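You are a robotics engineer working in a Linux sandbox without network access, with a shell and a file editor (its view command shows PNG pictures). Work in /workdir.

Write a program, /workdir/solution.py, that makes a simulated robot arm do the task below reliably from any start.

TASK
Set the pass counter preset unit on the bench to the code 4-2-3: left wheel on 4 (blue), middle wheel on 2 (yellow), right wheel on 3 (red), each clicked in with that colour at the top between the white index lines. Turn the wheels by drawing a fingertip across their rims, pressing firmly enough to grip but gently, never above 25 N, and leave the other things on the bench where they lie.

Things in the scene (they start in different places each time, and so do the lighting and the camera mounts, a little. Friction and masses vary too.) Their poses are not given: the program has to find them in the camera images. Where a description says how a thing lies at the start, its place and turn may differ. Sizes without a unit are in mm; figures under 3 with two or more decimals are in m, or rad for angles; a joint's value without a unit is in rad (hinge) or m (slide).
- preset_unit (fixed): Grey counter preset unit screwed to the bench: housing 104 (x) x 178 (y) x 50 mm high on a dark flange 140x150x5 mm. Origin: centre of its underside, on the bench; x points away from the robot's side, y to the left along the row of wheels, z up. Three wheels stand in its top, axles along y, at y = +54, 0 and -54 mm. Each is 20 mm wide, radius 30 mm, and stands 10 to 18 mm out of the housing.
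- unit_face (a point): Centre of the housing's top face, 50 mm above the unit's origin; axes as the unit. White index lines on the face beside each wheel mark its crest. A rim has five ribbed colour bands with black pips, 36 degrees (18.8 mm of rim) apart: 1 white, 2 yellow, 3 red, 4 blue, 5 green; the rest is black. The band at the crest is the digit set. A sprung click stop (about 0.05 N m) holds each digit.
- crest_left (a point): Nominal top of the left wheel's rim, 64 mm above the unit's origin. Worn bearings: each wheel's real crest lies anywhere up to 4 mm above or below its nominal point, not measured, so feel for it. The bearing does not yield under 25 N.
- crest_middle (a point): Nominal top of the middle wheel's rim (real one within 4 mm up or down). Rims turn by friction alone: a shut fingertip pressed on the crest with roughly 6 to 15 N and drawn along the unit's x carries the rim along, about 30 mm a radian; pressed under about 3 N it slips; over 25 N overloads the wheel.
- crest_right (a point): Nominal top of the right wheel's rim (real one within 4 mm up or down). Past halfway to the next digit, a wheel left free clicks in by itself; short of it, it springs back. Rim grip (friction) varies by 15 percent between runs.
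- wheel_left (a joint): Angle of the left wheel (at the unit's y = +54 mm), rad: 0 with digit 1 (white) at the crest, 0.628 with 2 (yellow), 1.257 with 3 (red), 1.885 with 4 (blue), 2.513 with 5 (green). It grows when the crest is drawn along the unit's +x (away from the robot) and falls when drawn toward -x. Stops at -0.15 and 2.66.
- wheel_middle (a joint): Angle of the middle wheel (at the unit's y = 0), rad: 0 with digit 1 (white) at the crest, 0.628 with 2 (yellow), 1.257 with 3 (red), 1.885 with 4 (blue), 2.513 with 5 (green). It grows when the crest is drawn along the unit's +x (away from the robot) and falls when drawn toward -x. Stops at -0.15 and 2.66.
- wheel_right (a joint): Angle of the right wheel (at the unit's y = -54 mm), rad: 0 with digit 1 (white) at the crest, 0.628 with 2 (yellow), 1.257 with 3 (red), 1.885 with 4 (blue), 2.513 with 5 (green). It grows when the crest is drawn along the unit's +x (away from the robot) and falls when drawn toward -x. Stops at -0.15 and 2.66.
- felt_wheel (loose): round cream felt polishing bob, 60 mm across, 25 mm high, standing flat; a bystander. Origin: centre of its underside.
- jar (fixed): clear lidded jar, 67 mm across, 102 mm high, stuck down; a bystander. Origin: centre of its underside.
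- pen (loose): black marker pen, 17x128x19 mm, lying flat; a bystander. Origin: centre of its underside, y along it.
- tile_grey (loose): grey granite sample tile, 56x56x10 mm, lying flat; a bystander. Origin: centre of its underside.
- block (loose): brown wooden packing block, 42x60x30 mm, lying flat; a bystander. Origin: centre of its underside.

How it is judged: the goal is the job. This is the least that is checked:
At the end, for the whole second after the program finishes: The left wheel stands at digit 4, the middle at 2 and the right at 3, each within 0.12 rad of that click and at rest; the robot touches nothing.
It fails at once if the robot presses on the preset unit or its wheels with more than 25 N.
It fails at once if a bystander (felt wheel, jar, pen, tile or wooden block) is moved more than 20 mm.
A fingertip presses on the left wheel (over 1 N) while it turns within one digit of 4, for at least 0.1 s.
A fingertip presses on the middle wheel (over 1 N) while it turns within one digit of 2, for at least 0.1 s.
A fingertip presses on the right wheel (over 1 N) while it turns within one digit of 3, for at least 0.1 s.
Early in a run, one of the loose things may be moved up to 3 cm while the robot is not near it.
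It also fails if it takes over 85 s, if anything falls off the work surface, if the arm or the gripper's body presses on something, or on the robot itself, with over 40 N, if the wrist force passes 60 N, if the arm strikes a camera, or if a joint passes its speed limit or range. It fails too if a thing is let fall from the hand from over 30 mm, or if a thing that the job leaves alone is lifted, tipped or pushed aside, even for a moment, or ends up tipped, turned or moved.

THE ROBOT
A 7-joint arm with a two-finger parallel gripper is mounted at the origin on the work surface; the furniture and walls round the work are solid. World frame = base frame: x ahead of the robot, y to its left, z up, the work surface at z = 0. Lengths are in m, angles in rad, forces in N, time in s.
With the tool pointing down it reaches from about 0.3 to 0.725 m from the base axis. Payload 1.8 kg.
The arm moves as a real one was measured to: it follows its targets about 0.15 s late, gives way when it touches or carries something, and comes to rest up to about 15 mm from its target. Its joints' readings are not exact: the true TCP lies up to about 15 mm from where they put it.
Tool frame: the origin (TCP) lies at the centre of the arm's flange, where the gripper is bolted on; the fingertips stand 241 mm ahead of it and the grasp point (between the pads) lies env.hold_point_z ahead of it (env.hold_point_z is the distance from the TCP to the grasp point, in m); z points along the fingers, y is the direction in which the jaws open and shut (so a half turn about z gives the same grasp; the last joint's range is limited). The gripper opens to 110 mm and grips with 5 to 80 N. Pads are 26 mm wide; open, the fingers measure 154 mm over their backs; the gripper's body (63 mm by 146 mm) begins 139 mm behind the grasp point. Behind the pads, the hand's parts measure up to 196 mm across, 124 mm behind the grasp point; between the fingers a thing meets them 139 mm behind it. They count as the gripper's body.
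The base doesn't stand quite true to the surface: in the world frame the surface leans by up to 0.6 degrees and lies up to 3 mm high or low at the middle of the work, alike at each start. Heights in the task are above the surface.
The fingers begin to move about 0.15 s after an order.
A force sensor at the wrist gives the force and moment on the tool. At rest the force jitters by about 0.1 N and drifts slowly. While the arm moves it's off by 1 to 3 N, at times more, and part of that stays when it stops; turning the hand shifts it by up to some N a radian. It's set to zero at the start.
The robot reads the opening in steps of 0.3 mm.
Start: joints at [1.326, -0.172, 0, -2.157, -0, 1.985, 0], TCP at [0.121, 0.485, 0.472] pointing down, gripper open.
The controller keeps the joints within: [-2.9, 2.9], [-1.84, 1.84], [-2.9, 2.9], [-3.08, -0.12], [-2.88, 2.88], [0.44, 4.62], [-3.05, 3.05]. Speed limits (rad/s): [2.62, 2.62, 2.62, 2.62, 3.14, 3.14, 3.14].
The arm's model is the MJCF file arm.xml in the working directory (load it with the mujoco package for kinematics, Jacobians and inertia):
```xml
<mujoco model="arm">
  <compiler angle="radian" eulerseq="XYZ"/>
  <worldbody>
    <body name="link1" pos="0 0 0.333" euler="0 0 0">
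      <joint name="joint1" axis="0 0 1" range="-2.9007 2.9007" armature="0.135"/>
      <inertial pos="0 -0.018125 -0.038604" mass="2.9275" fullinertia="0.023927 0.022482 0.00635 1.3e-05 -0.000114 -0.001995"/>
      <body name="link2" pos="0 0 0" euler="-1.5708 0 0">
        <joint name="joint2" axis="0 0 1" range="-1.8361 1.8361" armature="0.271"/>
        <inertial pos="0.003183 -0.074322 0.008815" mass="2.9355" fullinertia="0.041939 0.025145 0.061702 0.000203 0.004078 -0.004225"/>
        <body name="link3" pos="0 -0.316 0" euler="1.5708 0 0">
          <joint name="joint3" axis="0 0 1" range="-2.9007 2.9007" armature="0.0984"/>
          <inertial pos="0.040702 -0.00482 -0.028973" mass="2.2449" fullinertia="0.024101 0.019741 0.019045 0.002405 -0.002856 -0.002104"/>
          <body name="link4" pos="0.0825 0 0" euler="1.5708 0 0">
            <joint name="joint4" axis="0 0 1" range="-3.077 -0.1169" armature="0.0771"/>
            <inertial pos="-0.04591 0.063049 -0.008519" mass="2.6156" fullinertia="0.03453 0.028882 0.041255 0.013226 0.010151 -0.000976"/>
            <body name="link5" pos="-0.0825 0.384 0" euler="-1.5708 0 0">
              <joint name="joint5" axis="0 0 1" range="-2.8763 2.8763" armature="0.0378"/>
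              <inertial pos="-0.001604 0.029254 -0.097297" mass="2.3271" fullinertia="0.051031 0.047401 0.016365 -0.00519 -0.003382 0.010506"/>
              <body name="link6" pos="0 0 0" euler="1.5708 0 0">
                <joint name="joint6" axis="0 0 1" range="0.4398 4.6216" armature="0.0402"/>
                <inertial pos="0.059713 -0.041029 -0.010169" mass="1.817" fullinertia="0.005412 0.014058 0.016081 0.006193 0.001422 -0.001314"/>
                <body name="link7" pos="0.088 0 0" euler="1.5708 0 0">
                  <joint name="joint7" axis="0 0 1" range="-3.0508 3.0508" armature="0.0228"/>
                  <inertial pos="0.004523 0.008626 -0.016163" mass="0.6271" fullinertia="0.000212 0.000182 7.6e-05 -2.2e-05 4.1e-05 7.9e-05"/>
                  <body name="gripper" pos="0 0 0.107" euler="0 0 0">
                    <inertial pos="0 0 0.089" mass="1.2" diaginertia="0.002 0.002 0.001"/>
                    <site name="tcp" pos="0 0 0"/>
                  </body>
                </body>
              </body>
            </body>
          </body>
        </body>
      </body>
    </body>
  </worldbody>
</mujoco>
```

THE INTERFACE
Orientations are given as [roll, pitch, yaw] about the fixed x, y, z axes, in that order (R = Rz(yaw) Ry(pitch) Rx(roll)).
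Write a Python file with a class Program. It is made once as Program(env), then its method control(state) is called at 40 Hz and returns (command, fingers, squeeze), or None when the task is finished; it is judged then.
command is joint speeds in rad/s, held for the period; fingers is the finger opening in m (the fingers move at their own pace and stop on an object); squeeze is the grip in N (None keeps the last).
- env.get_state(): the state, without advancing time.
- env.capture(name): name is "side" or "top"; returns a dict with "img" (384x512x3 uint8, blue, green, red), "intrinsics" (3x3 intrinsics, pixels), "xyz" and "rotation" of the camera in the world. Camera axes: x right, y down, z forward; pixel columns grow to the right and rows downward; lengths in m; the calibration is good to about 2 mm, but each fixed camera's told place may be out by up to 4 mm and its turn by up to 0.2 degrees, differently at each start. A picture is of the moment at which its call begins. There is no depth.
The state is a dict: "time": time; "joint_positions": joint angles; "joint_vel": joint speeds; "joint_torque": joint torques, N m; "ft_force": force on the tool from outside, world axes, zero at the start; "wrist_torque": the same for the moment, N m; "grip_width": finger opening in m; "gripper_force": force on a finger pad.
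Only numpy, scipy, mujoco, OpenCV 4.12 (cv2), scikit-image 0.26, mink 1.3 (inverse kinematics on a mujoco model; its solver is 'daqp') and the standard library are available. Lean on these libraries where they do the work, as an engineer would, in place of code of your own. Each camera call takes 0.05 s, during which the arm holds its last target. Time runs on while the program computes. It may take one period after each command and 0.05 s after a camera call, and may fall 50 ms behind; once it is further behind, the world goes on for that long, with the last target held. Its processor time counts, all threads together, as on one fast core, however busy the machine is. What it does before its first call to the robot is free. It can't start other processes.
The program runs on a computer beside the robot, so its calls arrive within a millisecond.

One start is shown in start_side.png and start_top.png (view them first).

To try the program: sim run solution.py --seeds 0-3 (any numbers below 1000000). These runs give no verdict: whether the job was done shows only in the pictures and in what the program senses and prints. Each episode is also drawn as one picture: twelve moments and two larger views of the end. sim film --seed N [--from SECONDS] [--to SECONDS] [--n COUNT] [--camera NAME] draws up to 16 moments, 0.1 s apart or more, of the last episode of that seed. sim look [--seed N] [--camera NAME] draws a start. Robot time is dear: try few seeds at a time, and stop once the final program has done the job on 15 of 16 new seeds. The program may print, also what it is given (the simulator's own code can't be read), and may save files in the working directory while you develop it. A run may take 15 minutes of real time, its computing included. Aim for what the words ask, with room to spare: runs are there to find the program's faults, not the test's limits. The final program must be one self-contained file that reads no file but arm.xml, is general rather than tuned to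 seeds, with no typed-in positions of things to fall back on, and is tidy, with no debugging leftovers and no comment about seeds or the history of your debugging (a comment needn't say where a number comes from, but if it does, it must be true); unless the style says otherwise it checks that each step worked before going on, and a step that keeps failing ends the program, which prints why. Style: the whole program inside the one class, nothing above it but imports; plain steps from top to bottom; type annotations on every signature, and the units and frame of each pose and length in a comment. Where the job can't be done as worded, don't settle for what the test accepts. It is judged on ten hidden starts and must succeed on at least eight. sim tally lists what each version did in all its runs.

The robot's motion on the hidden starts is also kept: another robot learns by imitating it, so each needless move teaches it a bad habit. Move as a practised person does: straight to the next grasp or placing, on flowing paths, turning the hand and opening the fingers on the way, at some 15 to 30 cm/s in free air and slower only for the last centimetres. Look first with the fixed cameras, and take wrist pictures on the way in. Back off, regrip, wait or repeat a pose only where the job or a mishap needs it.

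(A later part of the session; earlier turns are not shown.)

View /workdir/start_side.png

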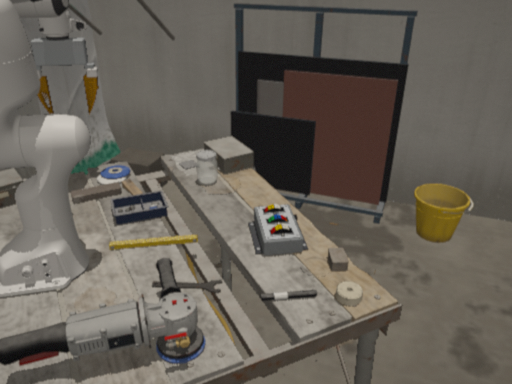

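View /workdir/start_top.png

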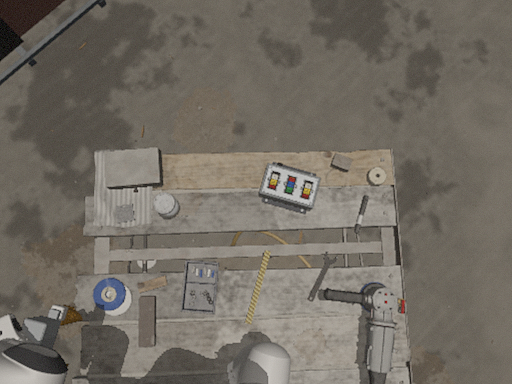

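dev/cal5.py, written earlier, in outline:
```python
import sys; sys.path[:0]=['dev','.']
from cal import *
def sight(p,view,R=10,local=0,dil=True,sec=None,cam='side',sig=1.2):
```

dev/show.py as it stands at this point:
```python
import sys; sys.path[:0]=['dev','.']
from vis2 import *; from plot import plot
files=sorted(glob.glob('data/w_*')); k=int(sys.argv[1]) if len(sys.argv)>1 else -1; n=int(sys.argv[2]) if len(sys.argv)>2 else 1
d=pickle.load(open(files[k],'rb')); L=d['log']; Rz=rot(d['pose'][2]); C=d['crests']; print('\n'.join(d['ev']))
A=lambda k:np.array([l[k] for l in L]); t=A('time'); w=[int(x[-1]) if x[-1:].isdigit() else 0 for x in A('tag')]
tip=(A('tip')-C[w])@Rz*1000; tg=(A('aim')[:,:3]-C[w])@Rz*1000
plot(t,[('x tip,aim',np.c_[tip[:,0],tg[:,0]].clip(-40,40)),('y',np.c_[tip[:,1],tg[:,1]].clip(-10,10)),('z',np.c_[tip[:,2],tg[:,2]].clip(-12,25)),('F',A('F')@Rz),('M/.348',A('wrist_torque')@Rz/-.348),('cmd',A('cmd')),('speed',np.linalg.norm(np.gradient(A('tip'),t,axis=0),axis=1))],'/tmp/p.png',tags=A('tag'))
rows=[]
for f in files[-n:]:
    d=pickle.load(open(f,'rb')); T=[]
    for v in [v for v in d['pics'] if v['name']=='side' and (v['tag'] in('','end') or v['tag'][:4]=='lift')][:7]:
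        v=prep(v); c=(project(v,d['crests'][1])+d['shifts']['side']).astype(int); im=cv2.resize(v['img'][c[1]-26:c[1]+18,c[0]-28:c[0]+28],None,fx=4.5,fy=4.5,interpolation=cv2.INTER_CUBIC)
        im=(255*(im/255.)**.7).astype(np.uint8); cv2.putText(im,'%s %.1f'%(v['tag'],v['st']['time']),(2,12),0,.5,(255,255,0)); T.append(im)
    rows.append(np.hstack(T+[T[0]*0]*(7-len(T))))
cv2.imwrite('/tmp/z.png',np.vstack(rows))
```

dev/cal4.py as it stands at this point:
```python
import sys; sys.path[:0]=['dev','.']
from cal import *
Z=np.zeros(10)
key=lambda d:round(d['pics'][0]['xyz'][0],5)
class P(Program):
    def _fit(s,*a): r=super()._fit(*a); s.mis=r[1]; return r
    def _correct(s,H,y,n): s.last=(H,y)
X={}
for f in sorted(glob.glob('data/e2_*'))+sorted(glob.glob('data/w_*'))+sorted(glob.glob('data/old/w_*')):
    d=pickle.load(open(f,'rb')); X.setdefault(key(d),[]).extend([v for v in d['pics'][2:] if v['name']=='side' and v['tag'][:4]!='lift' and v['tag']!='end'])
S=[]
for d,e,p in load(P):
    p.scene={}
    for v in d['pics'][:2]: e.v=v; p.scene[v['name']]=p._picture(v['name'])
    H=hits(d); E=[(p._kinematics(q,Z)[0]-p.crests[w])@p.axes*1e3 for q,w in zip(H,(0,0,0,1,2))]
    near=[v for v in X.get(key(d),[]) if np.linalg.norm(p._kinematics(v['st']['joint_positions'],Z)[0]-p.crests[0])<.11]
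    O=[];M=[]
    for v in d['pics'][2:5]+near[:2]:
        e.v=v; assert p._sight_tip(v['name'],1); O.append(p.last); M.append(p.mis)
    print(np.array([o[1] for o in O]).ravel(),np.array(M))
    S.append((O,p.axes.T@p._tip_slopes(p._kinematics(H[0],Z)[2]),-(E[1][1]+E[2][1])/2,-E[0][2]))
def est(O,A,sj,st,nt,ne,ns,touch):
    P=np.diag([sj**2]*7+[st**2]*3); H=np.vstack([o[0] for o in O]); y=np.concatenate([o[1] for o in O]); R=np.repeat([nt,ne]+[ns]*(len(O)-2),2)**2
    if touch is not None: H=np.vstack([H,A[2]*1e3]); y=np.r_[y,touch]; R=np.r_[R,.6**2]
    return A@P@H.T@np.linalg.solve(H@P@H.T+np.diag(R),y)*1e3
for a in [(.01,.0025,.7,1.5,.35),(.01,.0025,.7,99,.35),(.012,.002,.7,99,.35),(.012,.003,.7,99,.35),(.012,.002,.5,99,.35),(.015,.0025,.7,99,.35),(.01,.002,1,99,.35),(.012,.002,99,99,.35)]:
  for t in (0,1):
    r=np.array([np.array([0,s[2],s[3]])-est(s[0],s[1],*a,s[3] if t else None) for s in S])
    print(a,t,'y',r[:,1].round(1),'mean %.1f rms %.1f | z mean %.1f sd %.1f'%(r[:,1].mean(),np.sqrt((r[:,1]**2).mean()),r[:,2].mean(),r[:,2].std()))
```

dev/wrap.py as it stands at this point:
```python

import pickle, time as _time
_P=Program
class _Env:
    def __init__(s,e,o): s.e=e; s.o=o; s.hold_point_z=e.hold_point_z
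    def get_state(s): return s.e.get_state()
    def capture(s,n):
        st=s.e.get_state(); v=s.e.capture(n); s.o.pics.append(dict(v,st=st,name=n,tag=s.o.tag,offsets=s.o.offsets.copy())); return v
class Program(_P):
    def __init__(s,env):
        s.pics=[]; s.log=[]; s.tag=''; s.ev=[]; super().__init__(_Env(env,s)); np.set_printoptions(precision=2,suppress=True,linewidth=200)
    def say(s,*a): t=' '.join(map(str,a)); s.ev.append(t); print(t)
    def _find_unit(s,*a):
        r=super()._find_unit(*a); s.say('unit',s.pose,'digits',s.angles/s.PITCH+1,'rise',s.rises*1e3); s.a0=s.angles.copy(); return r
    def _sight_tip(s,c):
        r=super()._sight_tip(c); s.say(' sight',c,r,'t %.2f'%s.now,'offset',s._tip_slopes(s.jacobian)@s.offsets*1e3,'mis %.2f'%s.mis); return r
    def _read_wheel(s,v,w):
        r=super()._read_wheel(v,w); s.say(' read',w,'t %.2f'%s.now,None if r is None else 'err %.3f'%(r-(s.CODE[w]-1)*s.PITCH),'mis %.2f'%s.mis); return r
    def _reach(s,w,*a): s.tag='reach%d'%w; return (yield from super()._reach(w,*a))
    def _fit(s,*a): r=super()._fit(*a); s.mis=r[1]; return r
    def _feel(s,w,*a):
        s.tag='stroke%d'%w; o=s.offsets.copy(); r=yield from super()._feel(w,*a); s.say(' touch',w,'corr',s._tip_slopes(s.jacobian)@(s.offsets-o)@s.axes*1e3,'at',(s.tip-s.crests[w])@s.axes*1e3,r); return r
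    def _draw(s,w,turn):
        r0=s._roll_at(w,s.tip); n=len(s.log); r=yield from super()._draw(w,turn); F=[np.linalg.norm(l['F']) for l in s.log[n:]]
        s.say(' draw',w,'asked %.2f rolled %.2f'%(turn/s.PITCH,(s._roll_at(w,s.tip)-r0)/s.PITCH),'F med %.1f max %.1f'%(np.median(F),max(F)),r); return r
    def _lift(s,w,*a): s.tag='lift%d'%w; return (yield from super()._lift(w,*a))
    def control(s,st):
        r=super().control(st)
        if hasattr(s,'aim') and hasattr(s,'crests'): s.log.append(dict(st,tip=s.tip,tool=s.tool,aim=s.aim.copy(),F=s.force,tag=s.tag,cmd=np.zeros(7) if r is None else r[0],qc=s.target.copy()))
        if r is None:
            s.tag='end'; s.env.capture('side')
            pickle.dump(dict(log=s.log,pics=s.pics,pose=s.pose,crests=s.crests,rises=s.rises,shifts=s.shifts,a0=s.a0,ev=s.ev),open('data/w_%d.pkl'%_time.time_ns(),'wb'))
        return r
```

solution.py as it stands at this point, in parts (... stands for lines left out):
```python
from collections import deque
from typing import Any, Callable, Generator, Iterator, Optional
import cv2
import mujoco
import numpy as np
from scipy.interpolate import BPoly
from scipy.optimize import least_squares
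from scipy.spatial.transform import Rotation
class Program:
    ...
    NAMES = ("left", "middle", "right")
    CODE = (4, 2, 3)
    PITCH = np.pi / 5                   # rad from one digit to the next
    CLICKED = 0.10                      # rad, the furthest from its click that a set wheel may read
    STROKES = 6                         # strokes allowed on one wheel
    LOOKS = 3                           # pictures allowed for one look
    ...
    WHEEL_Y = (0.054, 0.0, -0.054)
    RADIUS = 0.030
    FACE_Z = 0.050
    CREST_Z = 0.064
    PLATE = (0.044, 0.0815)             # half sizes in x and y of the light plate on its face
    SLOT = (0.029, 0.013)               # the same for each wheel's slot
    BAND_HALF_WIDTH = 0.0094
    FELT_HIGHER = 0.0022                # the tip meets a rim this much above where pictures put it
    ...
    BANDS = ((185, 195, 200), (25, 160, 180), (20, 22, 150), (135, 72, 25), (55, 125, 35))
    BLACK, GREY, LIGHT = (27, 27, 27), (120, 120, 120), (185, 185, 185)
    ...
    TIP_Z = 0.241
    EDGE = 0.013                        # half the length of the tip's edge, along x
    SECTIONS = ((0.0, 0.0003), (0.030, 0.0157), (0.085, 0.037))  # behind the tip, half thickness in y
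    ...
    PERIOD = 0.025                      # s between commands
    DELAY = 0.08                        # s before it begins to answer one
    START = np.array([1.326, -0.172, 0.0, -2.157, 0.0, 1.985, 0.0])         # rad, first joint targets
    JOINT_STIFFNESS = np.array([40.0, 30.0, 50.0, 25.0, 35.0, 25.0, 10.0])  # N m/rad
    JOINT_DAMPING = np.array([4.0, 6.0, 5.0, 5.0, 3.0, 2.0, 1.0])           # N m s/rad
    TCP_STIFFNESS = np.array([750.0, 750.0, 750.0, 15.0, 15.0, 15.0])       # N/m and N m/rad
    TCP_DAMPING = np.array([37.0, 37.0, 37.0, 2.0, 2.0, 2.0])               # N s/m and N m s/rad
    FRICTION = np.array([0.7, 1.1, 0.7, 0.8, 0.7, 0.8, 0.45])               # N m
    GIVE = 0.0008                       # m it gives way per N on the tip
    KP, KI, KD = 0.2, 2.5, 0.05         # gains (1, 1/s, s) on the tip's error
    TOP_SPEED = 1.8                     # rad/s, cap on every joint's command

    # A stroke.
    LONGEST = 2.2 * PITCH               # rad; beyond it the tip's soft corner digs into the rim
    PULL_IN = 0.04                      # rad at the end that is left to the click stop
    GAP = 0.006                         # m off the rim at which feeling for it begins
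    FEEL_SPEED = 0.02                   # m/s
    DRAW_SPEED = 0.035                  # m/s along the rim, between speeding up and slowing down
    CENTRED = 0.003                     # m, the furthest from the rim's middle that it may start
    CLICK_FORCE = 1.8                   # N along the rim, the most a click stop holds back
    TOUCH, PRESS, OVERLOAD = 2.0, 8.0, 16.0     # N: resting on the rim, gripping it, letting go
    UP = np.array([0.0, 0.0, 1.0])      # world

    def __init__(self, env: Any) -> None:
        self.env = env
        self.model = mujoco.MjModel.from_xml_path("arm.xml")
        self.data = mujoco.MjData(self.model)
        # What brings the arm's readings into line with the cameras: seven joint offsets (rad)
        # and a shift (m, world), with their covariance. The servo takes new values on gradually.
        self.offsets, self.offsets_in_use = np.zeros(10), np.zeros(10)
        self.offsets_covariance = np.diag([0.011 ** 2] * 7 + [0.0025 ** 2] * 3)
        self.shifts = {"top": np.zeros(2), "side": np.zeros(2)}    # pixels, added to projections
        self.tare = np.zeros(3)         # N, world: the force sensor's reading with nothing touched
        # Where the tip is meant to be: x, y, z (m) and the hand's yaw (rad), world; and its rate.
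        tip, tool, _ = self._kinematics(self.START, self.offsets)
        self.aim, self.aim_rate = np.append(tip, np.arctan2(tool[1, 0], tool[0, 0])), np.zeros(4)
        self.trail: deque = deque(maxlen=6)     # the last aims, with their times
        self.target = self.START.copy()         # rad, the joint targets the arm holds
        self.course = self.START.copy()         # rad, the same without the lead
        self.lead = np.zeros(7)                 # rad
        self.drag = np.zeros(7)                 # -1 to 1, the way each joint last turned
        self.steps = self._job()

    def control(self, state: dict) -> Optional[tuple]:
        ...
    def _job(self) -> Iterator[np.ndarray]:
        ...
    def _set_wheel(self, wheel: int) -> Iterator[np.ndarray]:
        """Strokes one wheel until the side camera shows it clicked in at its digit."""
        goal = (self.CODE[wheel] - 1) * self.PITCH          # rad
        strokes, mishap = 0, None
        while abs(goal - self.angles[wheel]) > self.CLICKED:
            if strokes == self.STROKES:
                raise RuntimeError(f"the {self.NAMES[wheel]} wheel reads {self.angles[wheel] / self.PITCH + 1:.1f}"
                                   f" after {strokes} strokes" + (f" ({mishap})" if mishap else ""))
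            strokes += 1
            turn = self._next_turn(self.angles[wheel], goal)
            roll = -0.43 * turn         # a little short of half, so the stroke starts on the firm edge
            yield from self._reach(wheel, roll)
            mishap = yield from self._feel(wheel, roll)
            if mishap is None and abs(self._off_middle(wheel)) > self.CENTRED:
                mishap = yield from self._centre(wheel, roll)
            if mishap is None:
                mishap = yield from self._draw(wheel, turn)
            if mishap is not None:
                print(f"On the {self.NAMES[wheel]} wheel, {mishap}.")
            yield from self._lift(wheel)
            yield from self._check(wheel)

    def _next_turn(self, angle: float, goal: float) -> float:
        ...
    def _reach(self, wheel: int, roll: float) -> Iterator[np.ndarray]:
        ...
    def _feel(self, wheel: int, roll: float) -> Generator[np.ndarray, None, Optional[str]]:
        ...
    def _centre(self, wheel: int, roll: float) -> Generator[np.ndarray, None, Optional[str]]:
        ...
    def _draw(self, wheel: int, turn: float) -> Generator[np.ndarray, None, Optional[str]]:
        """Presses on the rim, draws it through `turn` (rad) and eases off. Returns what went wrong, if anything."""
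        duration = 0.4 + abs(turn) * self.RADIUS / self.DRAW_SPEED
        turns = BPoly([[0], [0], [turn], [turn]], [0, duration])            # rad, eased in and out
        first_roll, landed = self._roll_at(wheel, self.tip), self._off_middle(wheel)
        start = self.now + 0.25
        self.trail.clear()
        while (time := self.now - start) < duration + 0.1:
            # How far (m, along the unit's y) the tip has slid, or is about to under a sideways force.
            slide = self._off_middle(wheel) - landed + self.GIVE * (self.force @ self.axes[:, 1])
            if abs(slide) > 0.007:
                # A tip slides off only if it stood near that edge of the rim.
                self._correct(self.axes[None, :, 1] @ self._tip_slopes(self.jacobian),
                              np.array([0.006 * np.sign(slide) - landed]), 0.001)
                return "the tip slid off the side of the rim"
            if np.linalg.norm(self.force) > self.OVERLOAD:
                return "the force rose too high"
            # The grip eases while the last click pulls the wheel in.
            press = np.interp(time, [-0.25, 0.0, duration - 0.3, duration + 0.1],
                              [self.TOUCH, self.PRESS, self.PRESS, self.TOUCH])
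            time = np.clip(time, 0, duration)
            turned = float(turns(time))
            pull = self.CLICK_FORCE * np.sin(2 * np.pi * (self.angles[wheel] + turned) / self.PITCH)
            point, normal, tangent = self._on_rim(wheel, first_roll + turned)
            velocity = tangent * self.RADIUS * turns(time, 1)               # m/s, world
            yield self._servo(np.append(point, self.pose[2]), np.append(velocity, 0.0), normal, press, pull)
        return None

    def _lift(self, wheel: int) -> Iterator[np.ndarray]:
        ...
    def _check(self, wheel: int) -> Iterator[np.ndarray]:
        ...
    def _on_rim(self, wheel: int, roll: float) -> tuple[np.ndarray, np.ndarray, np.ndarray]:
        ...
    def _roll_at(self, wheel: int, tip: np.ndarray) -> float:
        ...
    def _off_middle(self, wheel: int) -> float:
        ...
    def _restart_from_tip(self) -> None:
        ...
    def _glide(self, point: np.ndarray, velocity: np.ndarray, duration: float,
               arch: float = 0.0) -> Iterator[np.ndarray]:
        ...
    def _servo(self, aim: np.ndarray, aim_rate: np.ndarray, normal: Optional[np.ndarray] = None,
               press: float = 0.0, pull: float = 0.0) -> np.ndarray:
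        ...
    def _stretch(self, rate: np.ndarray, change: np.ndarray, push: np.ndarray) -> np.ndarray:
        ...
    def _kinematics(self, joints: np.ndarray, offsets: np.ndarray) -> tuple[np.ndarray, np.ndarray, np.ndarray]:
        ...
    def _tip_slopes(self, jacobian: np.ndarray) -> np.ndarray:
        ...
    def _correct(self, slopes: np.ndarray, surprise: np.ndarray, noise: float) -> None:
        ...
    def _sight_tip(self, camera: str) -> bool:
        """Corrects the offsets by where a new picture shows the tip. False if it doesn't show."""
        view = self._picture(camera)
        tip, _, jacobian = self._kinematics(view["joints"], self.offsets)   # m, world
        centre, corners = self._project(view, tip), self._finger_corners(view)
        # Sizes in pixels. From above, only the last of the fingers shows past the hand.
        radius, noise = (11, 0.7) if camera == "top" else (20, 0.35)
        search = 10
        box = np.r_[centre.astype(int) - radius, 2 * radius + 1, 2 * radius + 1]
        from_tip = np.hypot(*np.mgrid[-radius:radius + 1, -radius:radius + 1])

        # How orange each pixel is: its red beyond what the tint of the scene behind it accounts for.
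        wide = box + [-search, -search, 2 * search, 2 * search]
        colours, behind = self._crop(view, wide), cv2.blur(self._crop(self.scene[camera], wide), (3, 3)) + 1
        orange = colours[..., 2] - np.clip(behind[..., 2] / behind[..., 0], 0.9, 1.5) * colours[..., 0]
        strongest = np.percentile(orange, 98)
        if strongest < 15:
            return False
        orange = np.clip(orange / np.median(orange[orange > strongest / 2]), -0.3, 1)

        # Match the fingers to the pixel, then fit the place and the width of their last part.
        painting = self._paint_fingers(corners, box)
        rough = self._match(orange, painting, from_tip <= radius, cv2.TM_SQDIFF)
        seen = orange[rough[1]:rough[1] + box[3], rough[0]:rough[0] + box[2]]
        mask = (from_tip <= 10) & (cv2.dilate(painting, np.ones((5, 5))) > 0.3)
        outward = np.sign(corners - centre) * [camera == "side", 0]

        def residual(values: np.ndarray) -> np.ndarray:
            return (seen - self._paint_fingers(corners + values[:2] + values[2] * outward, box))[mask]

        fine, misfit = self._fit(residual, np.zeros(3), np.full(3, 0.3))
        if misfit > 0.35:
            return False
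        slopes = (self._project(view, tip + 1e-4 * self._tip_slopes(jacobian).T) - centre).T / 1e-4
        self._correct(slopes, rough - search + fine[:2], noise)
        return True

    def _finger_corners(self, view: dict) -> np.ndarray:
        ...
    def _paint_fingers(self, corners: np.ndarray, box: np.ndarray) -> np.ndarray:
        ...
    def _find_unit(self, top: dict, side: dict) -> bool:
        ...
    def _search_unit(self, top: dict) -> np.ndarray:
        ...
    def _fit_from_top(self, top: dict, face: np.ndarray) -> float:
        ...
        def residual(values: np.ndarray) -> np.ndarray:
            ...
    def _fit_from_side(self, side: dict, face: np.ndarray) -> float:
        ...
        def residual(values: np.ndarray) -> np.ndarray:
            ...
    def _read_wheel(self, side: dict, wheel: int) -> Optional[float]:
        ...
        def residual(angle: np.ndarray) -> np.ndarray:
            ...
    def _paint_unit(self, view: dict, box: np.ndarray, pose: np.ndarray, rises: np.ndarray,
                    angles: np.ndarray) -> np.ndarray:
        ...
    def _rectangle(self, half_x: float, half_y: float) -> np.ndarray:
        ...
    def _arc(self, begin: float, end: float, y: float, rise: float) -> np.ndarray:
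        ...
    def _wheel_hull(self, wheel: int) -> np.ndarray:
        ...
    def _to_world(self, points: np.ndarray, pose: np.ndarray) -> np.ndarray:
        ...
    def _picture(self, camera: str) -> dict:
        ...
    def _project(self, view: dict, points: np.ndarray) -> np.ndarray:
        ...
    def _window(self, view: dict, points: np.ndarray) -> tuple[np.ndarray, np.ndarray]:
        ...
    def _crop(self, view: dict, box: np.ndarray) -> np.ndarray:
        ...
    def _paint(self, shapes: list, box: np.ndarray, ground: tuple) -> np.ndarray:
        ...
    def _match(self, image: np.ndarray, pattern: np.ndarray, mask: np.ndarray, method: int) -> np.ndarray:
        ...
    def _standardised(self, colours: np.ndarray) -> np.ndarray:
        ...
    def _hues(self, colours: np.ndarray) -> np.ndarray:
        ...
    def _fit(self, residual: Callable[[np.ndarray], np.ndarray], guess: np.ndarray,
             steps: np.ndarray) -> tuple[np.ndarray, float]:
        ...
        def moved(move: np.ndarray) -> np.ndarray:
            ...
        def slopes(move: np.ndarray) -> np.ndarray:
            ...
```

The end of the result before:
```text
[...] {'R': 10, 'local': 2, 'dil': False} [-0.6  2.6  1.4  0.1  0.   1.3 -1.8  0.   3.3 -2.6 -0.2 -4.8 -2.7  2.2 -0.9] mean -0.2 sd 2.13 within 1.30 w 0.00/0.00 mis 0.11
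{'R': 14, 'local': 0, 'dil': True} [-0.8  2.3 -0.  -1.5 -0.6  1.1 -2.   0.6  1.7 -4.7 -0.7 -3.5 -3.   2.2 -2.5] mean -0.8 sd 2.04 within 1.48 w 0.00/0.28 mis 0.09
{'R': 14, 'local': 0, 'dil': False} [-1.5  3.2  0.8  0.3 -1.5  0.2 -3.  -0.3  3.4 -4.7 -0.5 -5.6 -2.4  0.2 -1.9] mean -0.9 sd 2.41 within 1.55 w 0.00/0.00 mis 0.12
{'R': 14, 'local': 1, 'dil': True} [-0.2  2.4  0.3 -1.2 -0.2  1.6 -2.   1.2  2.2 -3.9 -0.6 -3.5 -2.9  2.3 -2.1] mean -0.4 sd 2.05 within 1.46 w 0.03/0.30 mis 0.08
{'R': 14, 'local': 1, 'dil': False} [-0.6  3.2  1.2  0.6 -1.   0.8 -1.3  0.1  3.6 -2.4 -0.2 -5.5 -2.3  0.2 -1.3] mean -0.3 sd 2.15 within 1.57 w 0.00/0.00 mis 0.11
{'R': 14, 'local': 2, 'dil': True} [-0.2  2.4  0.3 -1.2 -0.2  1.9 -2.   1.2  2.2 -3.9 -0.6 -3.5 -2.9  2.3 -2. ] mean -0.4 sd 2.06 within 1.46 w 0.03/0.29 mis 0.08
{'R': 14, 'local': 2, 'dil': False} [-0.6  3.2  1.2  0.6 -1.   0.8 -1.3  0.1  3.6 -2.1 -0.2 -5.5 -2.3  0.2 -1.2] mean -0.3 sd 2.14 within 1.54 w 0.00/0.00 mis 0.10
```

```bash
cd /workdir; python - <<'E'
s=open('solution.py').read()
def rep(a,b):
    global s
    assert s.count(a)==1,a
    s=s.replace(a,b)
a=s.index("        orange = np.clip(orange / np.median("); b=s.index("        slopes = (self._project(view, tip + 1e-4")
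s=s[:a]+'''        level = np.median(orange[orange > strongest / 2])

        # Match the fingers to the pixel, then fit the place and the width of their last part.
        painting = self._paint_fingers(corners, box)
        rough = self._match(np.clip(orange / level, -0.3, 1), painting, from_tip <= radius, cv2.TM_SQDIFF)
        orange = orange[rough[1]:rough[1] + box[3], rough[0]:rough[0] + box[2]]
        # Their faces are lit unequally, so each pixel is held against the inside of the fingers near it.
        inside = (painting > 0.93) + 1e-6
        nearby = cv2.GaussianBlur(np.where(inside > 1, orange, level) * inside, (0, 0), 1.2)
        seen = np.clip(orange * cv2.GaussianBlur(inside, (0, 0), 1.2) / np.maximum(nearby, 1e-9), -0.3, 1.1)
        mask = (from_tip <= 10) & (cv2.dilate(painting, np.ones((5, 5))) > 0.3)
        outward = np.sign(corners - centre) * [camera == "side", 0]

        def residual(values: np.ndarray) -> np.ndarray:
            return (seen - self._paint_fingers(corners + values[:2] + values[2] * outward, box))[mask]

        fine, misfit = self._fit(residual, np.zeros(3), np.full(3, 0.3))
        if misfit > 0.35:
            return False
'''+s[b:]
rep("CENTRED = 0.003 ","CENTRED = 0.002 ")
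rep("roll = -0.43 * turn         # a little short of half, so the stroke starts on the firm edge","roll = -np.clip(turn / 2, -self.FIRM, self.FIRM)    # rad")
rep("    PULL_IN =","    FIRM = 0.43                         # rad of roll within which it starts, on the firm edge\n    PULL_IN =")
rep('''            # The grip eases while the last click pulls the wheel in.
            press = np.interp(time, [-0.25, 0.0, duration - 0.3, duration + 0.1],
                              [self.TOUCH, self.PRESS, self.PRESS, self.TOUCH])
            time = np.clip(time, 0, duration)
            turned = float(turns(time))
''','''            # The grip eases while the last click pulls the wheel in, and as the soft corner takes over.
            grip = np.interp(time, [-0.25, 0.0, duration - 0.3, duration + 0.1], [0, 1, 1, 0])
            time = np.clip(time, 0, duration)
            turned = float(turns(time))
            grip = min(grip, np.interp((first_roll + turned) * np.sign(turn), [0.35, 0.7], [1, 0.2]))
            press = self.TOUCH + grip * (self.PRESS - self.TOUCH)
''')
open('solution.py','w').write(s)
E
cat > dev/cal6.py <<'E'
import sys; sys.path[:0]=['dev','.']
from cal5 import *
import v2
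def gather(C):
  out=[]
  for p,ty,tz,V,top,q in S:
    O=[]; M=[]
    p._correct=lambda H,y,n:O.append((H,y)); p.SECTIONS=Program.SECTIONS
    for name,v in [('top',top)]+[('side',v) for v in V[:3]]:
        p._picture=lambda c:v; assert C._sight_tip(p,name)
    out.append((O,p.axes.T@p._tip_slopes(p._kinematics(q,Z)[2]),ty,tz))
  return out
def est(O,A,sj,st,nt,ns,nz,touch):
    P=np.diag([sj**2]*7+[st**2]*3); H=np.vstack([o[0] for o in O]); y=np.concatenate([o[1] for o in O]); R=np.repeat([nt]+[ns]*(len(O)-1),2)**2
    if touch is not None: H=np.vstack([H,A[2]*1e3]); y=np.r_[y,touch]; R=np.r_[R,nz**2]
    return A@P@H.T@np.linalg.solve(H@P@H.T+np.diag(R),y)*1e3
for C in (v2.Program,Program):
 G=gather(C)
 for a in [(.011,.0025,.7,.35,.7),(.011,.0025,.7,.6,.7),(.011,.0025,.5,.5,.7),(.008,.003,.5,.5,.7),(.008,.0035,.4,.5,.7),(.006,.003,.5,.5,.7)]:
  for t in (0,1):
    r=np.array([np.array([0,s[2],s[3]])-est(s[0],s[1],*a,s[3] if t else None) for s in G])
    print(a,t,'y',r[:,1].round(1),'mean %.1f rms %.1f | z mean %.1f sd %.1f'%(r[:,1].mean(),np.sqrt((r[:,1]**2).mean()),r[:,2].mean(),r[:,2].std()))
 print()
E
OMP_NUM_THREADS=1 python dev/cal6.py; python dev/tune.py 2>&1 | grep Fmax
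```

```text
(0.011, 0.0025, 0.7, 0.35, 0.7) 0 y [ 3.8  3.8 -1.1  0.8 -2.4 -1.   0.3  1.7  5.2 -4.4  0.2 -1.6  3.9  5.8 -2.6] mean 0.8 rms 3.1 | z mean -1.2 sd 1.1
(0.011, 0.0025, 0.7, 0.35, 0.7) 1 y [-0.7  2.3 -0.6 -1.3 -1.9 -0.1 -2.2 -0.7  2.4 -5.3 -1.4 -3.3 -0.7  3.  -3.3] mean -0.9 rms 2.4 | z mean -0.1 sd 0.2
(0.011, 0.0025, 0.7, 0.6, 0.7) 0 y [ 3.9  3.8 -0.6  0.6 -2.4 -1.   0.1  2.   5.2 -4.2 -0.1 -2.4  3.8  5.9 -2.5] mean 0.8 rms 3.1 | z mean -1.2 sd 1.1
(0.011, 0.0025, 0.7, 0.6, 0.7) 1 y [ 0.1  2.5 -0.3 -1.1 -1.9 -0.2 -1.6 -0.1  2.9 -4.9 -1.3 -3.3  0.4  3.5 -3.1] mean -0.6 rms 2.3 | z mean -0.1 sd 0.1
(0.011, 0.0025, 0.5, 0.5, 0.7) 0 y [ 3.9  3.8 -0.9  0.7 -2.4 -1.1  0.1  1.9  5.4 -4.3  0.  -1.9  4.   5.8 -2.6] mean 0.8 rms 3.1 | z mean -1.2 sd 1.2
(0.011, 0.0025, 0.5, 0.5, 0.7) 1 y [-0.2  2.4 -0.4 -1.2 -1.9 -0.1 -1.8 -0.3  2.8 -5.  -1.4 -3.3  0.2  3.3 -3.2] mean -0.7 rms 2.3 | z mean -0.1 sd 0.1
(0.008, 0.003, 0.5, 0.5, 0.7) 0 y [ 4.6  4.4  0.6  1.8 -0.9  0.4  1.6  3.2  5.7 -2.8  0.8 -0.9  4.3  6.2 -1.1] mean 1.9 rms 3.3 | z mean -1.7 sd 1.0
(0.008, 0.003, 0.5, 0.5, 0.7) 1 y [-0.   2.6  0.1 -0.9 -1.1  0.3 -1.2  0.   2.9 -4.5 -1.2 -2.8  0.2  3.3 -2.6] mean -0.3 rms 2.1 | z mean -0.2 sd 0.1
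(0.008, 0.0035, 0.4, 0.5, 0.7) 0 y [ 5.   4.7  1.   2.4 -0.2  0.9  2.3  3.8  6.  -2.3  1.3  0.   4.5  6.4 -0.4] mean 2.4 rms 3.5 | z mean -1.9 sd 1.0
(0.008, 0.0035, 0.4, 0.5, 0.7) 1 y [-0.2  2.6  0.2 -0.9 -0.9  0.5 -1.1 -0.   2.8 -4.4 -1.2 -2.6 -0.   3.2 -2.5] mean -0.3 rms 2.0 | z mean -0.2 sd 0.1
(0.006, 0.003, 0.5, 0.5, 0.7) 0 y [ 5.3  5.   1.8  2.9  0.4  1.5  2.9  4.5  6.1 -1.5  1.5  0.1  4.5  6.6  0.3] mean 2.8 rms 3.7 | z mean -2.0 sd 0.9
(0.006, 0.003, 0.5, 0.5, 0.7) 1 y [ 0.5  2.9  0.7 -0.4 -0.5  0.8 -0.3  0.7  3.3 -3.8 -0.8 -2.1  0.6  3.5 -2. ] mean 0.2 rms 2.0 | z mean -0.3 sd 0.1

(0.011, 0.0025, 0.7, 0.35, 0.7) 0 y [ 4.1  4.2 -0.9  0.8 -1.9 -0.5  0.8  1.9  5.4 -3.6  0.3 -1.5  4.4  6.1 -2.6] mean 1.1 rms 3.2 | z mean -1.0 sd 1.2
(0.011, 0.0025, 0.7, 0.35, 0.7) 1 y [-0.2  2.9 -0.1 -0.7 -1.1  0.6 -0.9 -0.4  2.7 -4.1 -0.6 -3.2 -0.5  3.2 -2.9] mean -0.3 rms 2.1 | z mean -0.1 sd 0.2
(0.011, 0.0025, 0.7, 0.6, 0.7) 0 y [ 4.1  4.2 -0.4  0.7 -2.  -0.5  0.7  2.2  5.4 -3.5 -0.1 -2.2  4.2  6.3 -2.4] mean 1.1 rms 3.2 | z mean -1.0 sd 1.2
(0.011, 0.0025, 0.7, 0.6, 0.7) 1 y [ 0.5  3.2  0.1 -0.6 -1.1  0.5 -0.5  0.1  3.2 -3.8 -0.6 -3.1  0.6  3.8 -2.7] mean -0.0 rms 2.1 | z mean -0.1 sd 0.1
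(0.011, 0.0025, 0.5, 0.5, 0.7) 0 y [ 4.1  4.2 -0.7  0.7 -2.  -0.5  0.7  2.1  5.5 -3.6  0.1 -1.7  4.5  6.2 -2.5] mean 1.1 rms 3.2 | z mean -1.0 sd 1.2
(0.011, 0.0025, 0.5, 0.5, 0.7) 1 y [ 0.3  3.1 -0.  -0.7 -1.1  0.5 -0.7 -0.1  3.1 -3.9 -0.6 -3.   0.4  3.6 -2.8] mean -0.1 rms 2.1 | z mean -0.1 sd 0.2
(0.008, 0.003, 0.5, 0.5, 0.7) 0 y [ 4.9  4.8  0.8  1.9 -0.5  0.8  2.   3.5  5.8 -2.2  0.9 -0.8  4.7  6.6 -0.9] mean 2.2 rms 3.4 | z mean -1.5 sd 1.1
(0.008, 0.003, 0.5, 0.5, 0.7) 1 y [ 0.5  3.2  0.6 -0.4 -0.4  1.  -0.1  0.3  3.2 -3.4 -0.4 -2.6  0.4  3.6 -2.3] mean 0.2 rms 2.0 | z mean -0.2 sd 0.1
(0.008, 0.0035, 0.4, 0.5, 0.7) 0 y [ 5.3  5.   1.3  2.5  0.2  1.4  2.7  4.   6.1 -1.6  1.4  0.1  5.   6.7 -0.3] mean 2.7 rms 3.6 | z mean -1.7 sd 1.0
(0.008, 0.0035, 0.4, 0.5, 0.7) 1 y [ 0.3  3.2  0.7 -0.3 -0.1  1.1  0.   0.3  3.1 -3.3 -0.4 -2.4  0.2  3.4 -2.2] mean 0.3 rms 1.9 | z mean -0.2 sd 0.1
(0.006, 0.003, 0.5, 0.5, 0.7) 0 y [ 5.6  5.3  2.1  2.9  0.8  1.9  3.2  4.7  6.2 -0.9  1.7  0.2  4.9  6.9  0.4] mean 3.1 rms 3.9 | z mean -1.8 sd 0.9
(0.006, 0.003, 0.5, 0.5, 0.7) 1 y [ 1.   3.5  1.1  0.1  0.3  1.4  0.7  0.9  3.6 -2.7 -0.  -1.9  0.9  3.8 -1.6] mean 0.7 rms 2.0 | z mean -0.2 sd 0.1

{'show': True} t 19.7 n 5 Fmax 11.4 ends [-0.04 -0.03  0.04  0.03 -0.03] final [3.99 2.01 2.99]
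{'CLICK_FORCE': 0} t 19.8 n 5 Fmax 9.5 ends [ 0.02  0.03 -0.02 -0.04  0.02] final [4.   2.   3.01]
{'fs': 1.3} t 19.9 n 5 Fmax 11.2 ends [-0.02 -0.03  0.03  0.02  0.02] final [3.99 2.01 3.  ]
{'fs': 0.7} t 19.6 n 5 Fmax 8.5 ends [-0.05 -0.03  0.04  0.03 -0.05] final [3.99 2.01 3.  ]
{'delay': 0.1} t 20.4 n 5 Fmax 10.2 ends [-0.03 -0.03  0.03  0.02 -0.03] final [4.   2.02 2.99]
{'xy': (0.66, -0.1), 'yaw': -0.45} t 20.6 n 5 Fmax 9.3 ends [-0.04 -0.03  0.03  0.03 -0.04] final [4.   2.01 3.  ]
{'xy': (0.44, 0.1), 'yaw': 0.45} t 19.1 n 5 Fmax 10.1 ends [-0.05 -0.04  0.05  0.02 -0.03] final [4.   2.01 2.99]
{'err': (0, 0, 0.006)} t 19.4 n 5 Fmax 10.7 ends [-0.01 -0.04  0.04  0.03 -0.03] final [4.01 2.   2.99]
{'err': (0, 0, -0.006)} t 20.1 n 5 Fmax 9.9 ends [-0.05 -0.03  0.03  0.02 -0.03] final [3.99 2.01 2.99]
{'err': (0.004, 0.004, 0)} t 19.7 n 5 Fmax 9.8 ends [-0.04 -0.03  0.03  0.02 -0.03] final [3.99 2.01 2.99]
{'CENTRED': 0.0} t 23.5 n 5 Fmax 9.8 ends [-0.04 -0.03  0.05  0.03 -0.03] final [3.99 2.01 2.99]
{'mu': 0.45} t 19.7 n 5 Fmax 11.4 ends [-0.04 -0.03  0.04  0.02 -0.03] final [3.99 2.01 2.99]
{'mu': 0.05} t 20.9 n 6 Fmax 8.6 ends [0.01 0.01 0.01 0.01 0.01 0.01] final [1.01 5.   2.  ]
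{'err': (0, 0.02, 0)} t 16.5 n 6 Fmax 0.0 ends [0. 0. 0. 0. 0. 0.] final [1. 5. 2.]
{'err': (0, 0, 0.013)} t 10.3 n 6 Fmax 18.4 ends [ 0.   -0.01 -0.01 -0.01 -0.01 -0.  ] final [0.99 5.   2.  ]
```

```bash
cd /workdir; python - <<'E'
s=open('solution.py').read()
def rep(a,b):
    global s
    assert s.count(a)==1,a
    s=s.replace(a,b)
a=s.index("        inside = (painting > 0.93)"); b=s.index("        mask = (from_tip <= 10)")
s=s[:a]+'''        inside = (painting > 0.93).astype(np.float32)
        total, weight = (cv2.GaussianBlur(layer, (0, 0), 1.2) for layer in (orange * inside, inside))
        nearby = np.maximum((total + 1e-4 * level) / (weight + 1e-4), 1.0)
        seen = np.clip(orange / nearby, -0.3, 1.1)
'''+s[b:]
rep("[0.011 ** 2] * 7 + [0.0025 ** 2] * 3","[0.009 ** 2] * 7 + [0.003 ** 2] * 3")
rep('(11, 0.7) if camera == "top" else (20, 0.35)','(11, 0.6) if camera == "top" else (20, 0.4)')
rep("# rad of roll within which it starts, on the firm edge","# rad of roll within which the firm edge, not the corner, bears")
open('solution.py','w').write(s)
s=open('dev/wrap.py').read()
s=s.replace("F=[np.linalg.norm(l['F']) for l in s.log[n:]]","F=[np.linalg.norm(l['F']) for l in s.log[n:]]; pen=[(s._on_rim(w,s._roll_at(w,l['tip']))[0]-l['tip'])[2]*1e3 for l in s.log[n:]]; h=len(pen)//2").replace("max(F)),r)","max(F)),'sink %.1f %.1f'%(max(pen[:h]),max(pen[h:])),r)")
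open('dev/wrap.py','w').write(s)
E
cat solution.py dev/wrap.py > dev/run_w.py; for s in 1008 1010-1011 0; do sim run dev/run_w.py --seeds $s | grep -v -e printed -e drawn -e sight; done; python dev/show.py -4 4 >/dev/null
```

View /tmp/p.png

```text
seed 1008: ran (19.07 s, 0.25 s of it while the program computed)
  peaks (forces smoothed over 0.04 s; joint_speed as a share of its limit): {'wrist_N': 9.42, 'joint_speed': 0.27}
    unit [0.54 0.04 0.29] digits [1.9  4.94 1.26] rise [-4.47 -3.24 -2.19]
     touch 0 corr [ 1.99  3.03 -2.02] at [-10.24   2.01   0.29] None
     touch 0 corr [ 0.09  0.12 -0.08] at [-14.15   1.05   0.06] None
     draw 0 asked 2.03 rolled 1.94 F med 5.8 max 10.3 sink 2.5 2.8 None
     read 0 t 7.25 err -0.037 mis 0.26
     touch 1 corr [ 0.23  0.42 -0.38] at [ 8.14 -0.53  0.7 ] None
     draw 1 asked -0.88 rolled -0.78 F med 6.4 max 8.7 sink 1.2 0.9 None
     read 1 t 10.18 err 1.240 mis 0.24
     touch 1 corr [ 0.01  0.04 -0.04] at [13.45 -0.07  0.11] None
     draw 1 asked -1.91 rolled -1.90 F med 6.6 max 9.3 sink 2.2 2.1 None
     read 1 t 13.53 err 0.003 mis 0.15
     touch 2 corr [ 0.15  0.2  -0.15] at [-12.56  -0.78   0.61] None
     draw 2 asked 1.68 rolled 1.65 F med 6.0 max 9.8 sink 1.5 2.9 None
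     read 2 t 16.93 err 0.011 mis 0.22
    The unit reads 4-2-3.
1 run
seed 1010: ran (18.67 s, 0.22 s of it while the program computed)
  peaks (forces smoothed over 0.04 s; joint_speed as a share of its limit): {'wrist_N': 9.01, 'joint_speed': 0.27}
    unit [0.61 0.02 0.29] digits [1.94 4.9  1.32] rise [-0.92 -4.81  0.3 ]
     touch 0 corr [ 0.54  0.76 -0.5 ] at [-11.88  -0.     0.06] None
     draw 0 asked 1.99 rolled 1.94 F med 5.0 max 10.1 sink 2.6 1.9 None
     read 0 t 6.82 err -0.004 mis 0.39
     touch 1 corr [ 0.1   0.14 -0.1 ] at [ 7.5  -0.56  0.1 ] None
     draw 1 asked -0.84 rolled -0.74 F med 6.4 max 8.6 sink 1.4 1.3 None
     read 1 t 9.79 err 1.262 mis 0.38
     touch 1 corr [ 0.04  0.07 -0.06] at [13.83  0.6   0.11] None
     draw 1 asked -1.95 rolled -1.89 F med 6.4 max 8.6 sink 2.1 3.7 None
     read 1 t 13.14 err -0.011 mis 0.20
     touch 2 corr [-0.17 -0.19  0.13] at [-12.73  -0.43  -0.38] None
     draw 2 asked 1.61 rolled 1.63 F med 6.8 max 9.9 sink 2.8 2.5 None
     read 2 t 16.52 err 0.000 mis 0.34
    The unit reads 4-2-3.
seed 1011: ran (19.09 s, 0.22 s of it while the program computed)
  peaks (forces smoothed over 0.04 s; joint_speed as a share of its limit): {'wrist_N': 9.18, 'joint_speed': 0.26}
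    unit [ 0.55  0.06 -0.12] digits [1.01 4.05 1.35] rise [ 1.51  1.66 -1.45]
     touch 0 corr [ 0.59  3.42 -1.92] at [-7.24  3.14  0.26] None
     touch 0 corr [ 0.03  0.17 -0.1 ] at [-10.35   0.2    0.11] None
     draw 0 asked 0.93 rolled 0.95 F med 7.4 max 9.3 sink 2.1 1.9 None
     read 0 t 6.67 err -1.255 mis 0.30
     touch 0 corr [ 0.02  0.1  -0.05] at [-13.34  -0.15   0.11] None
     draw 0 asked 1.93 rolled 1.90 F med 5.3 max 9.6 sink 2.7 3.0 None
     read 0 t 10.02 err 0.003 mis 0.53
     touch 1 corr [-0.03 -0.14  0.08] at [12.2  -0.77 -0.25] None
     draw 1 asked -1.98 rolled -1.91 F med 5.9 max 9.0 sink 2.2 2.9 None
     read 1 t 13.57 err 0.008 mis 0.20
     touch 2 corr [-0.08 -0.17  0.09] at [-12.88  -1.44  -0.33] None
     draw 2 asked 1.58 rolled 1.58 F med 6.8 max 9.8 sink 2.5 3.2 None
     read 2 t 16.94 err -0.003 mis 0.21
    The unit reads 4-2-3.
2 run
seed 0: ran (18.1 s, 0.23 s of it while the program computed)
  peaks (forces smoothed over 0.04 s; joint_speed as a share of its limit): {'wrist_N': 9.13, 'joint_speed': 0.26}
    unit [0.57 0.04 0.  ] digits [2.   5.   2.01] rise [-0.1  -0.94  2.08]
     touch 0 corr [ 0.53  1.54 -0.88] at [-11.73   1.3    0.12] None
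     draw 0 asked 1.94 rolled 1.89 F med 5.6 max 9.9 sink 2.1 2.5 None
     read 0 t 6.60 err 0.020 mis 0.33
     touch 1 corr [-0.17 -0.42  0.25] at [ 7.87 -0.85 -0.27] None
     draw 1 asked -0.94 rolled -0.85 F med 6.8 max 8.1 sink 1.8 1.7 None
     read 1 t 9.62 err 1.260 mis 0.33
     touch 1 corr [-0.08 -0.22  0.14] at [13.24 -0.4  -0.29] None
     draw 1 asked -1.94 rolled -1.91 F med 6.2 max 8.7 sink 2.6 2.8 None
     read 1 t 13.00 err 0.000 mis 0.23
     touch 2 corr [ 0.07  0.12 -0.06] at [-8.26 -0.91  0.19] None
     draw 2 asked 0.92 rolled 0.94 F med 6.9 max 9.1 sink 1.3 1.3 None
     read 2 t 15.97 err 0.029 mis 0.26
    The unit reads 4-2-3.
1 run
```

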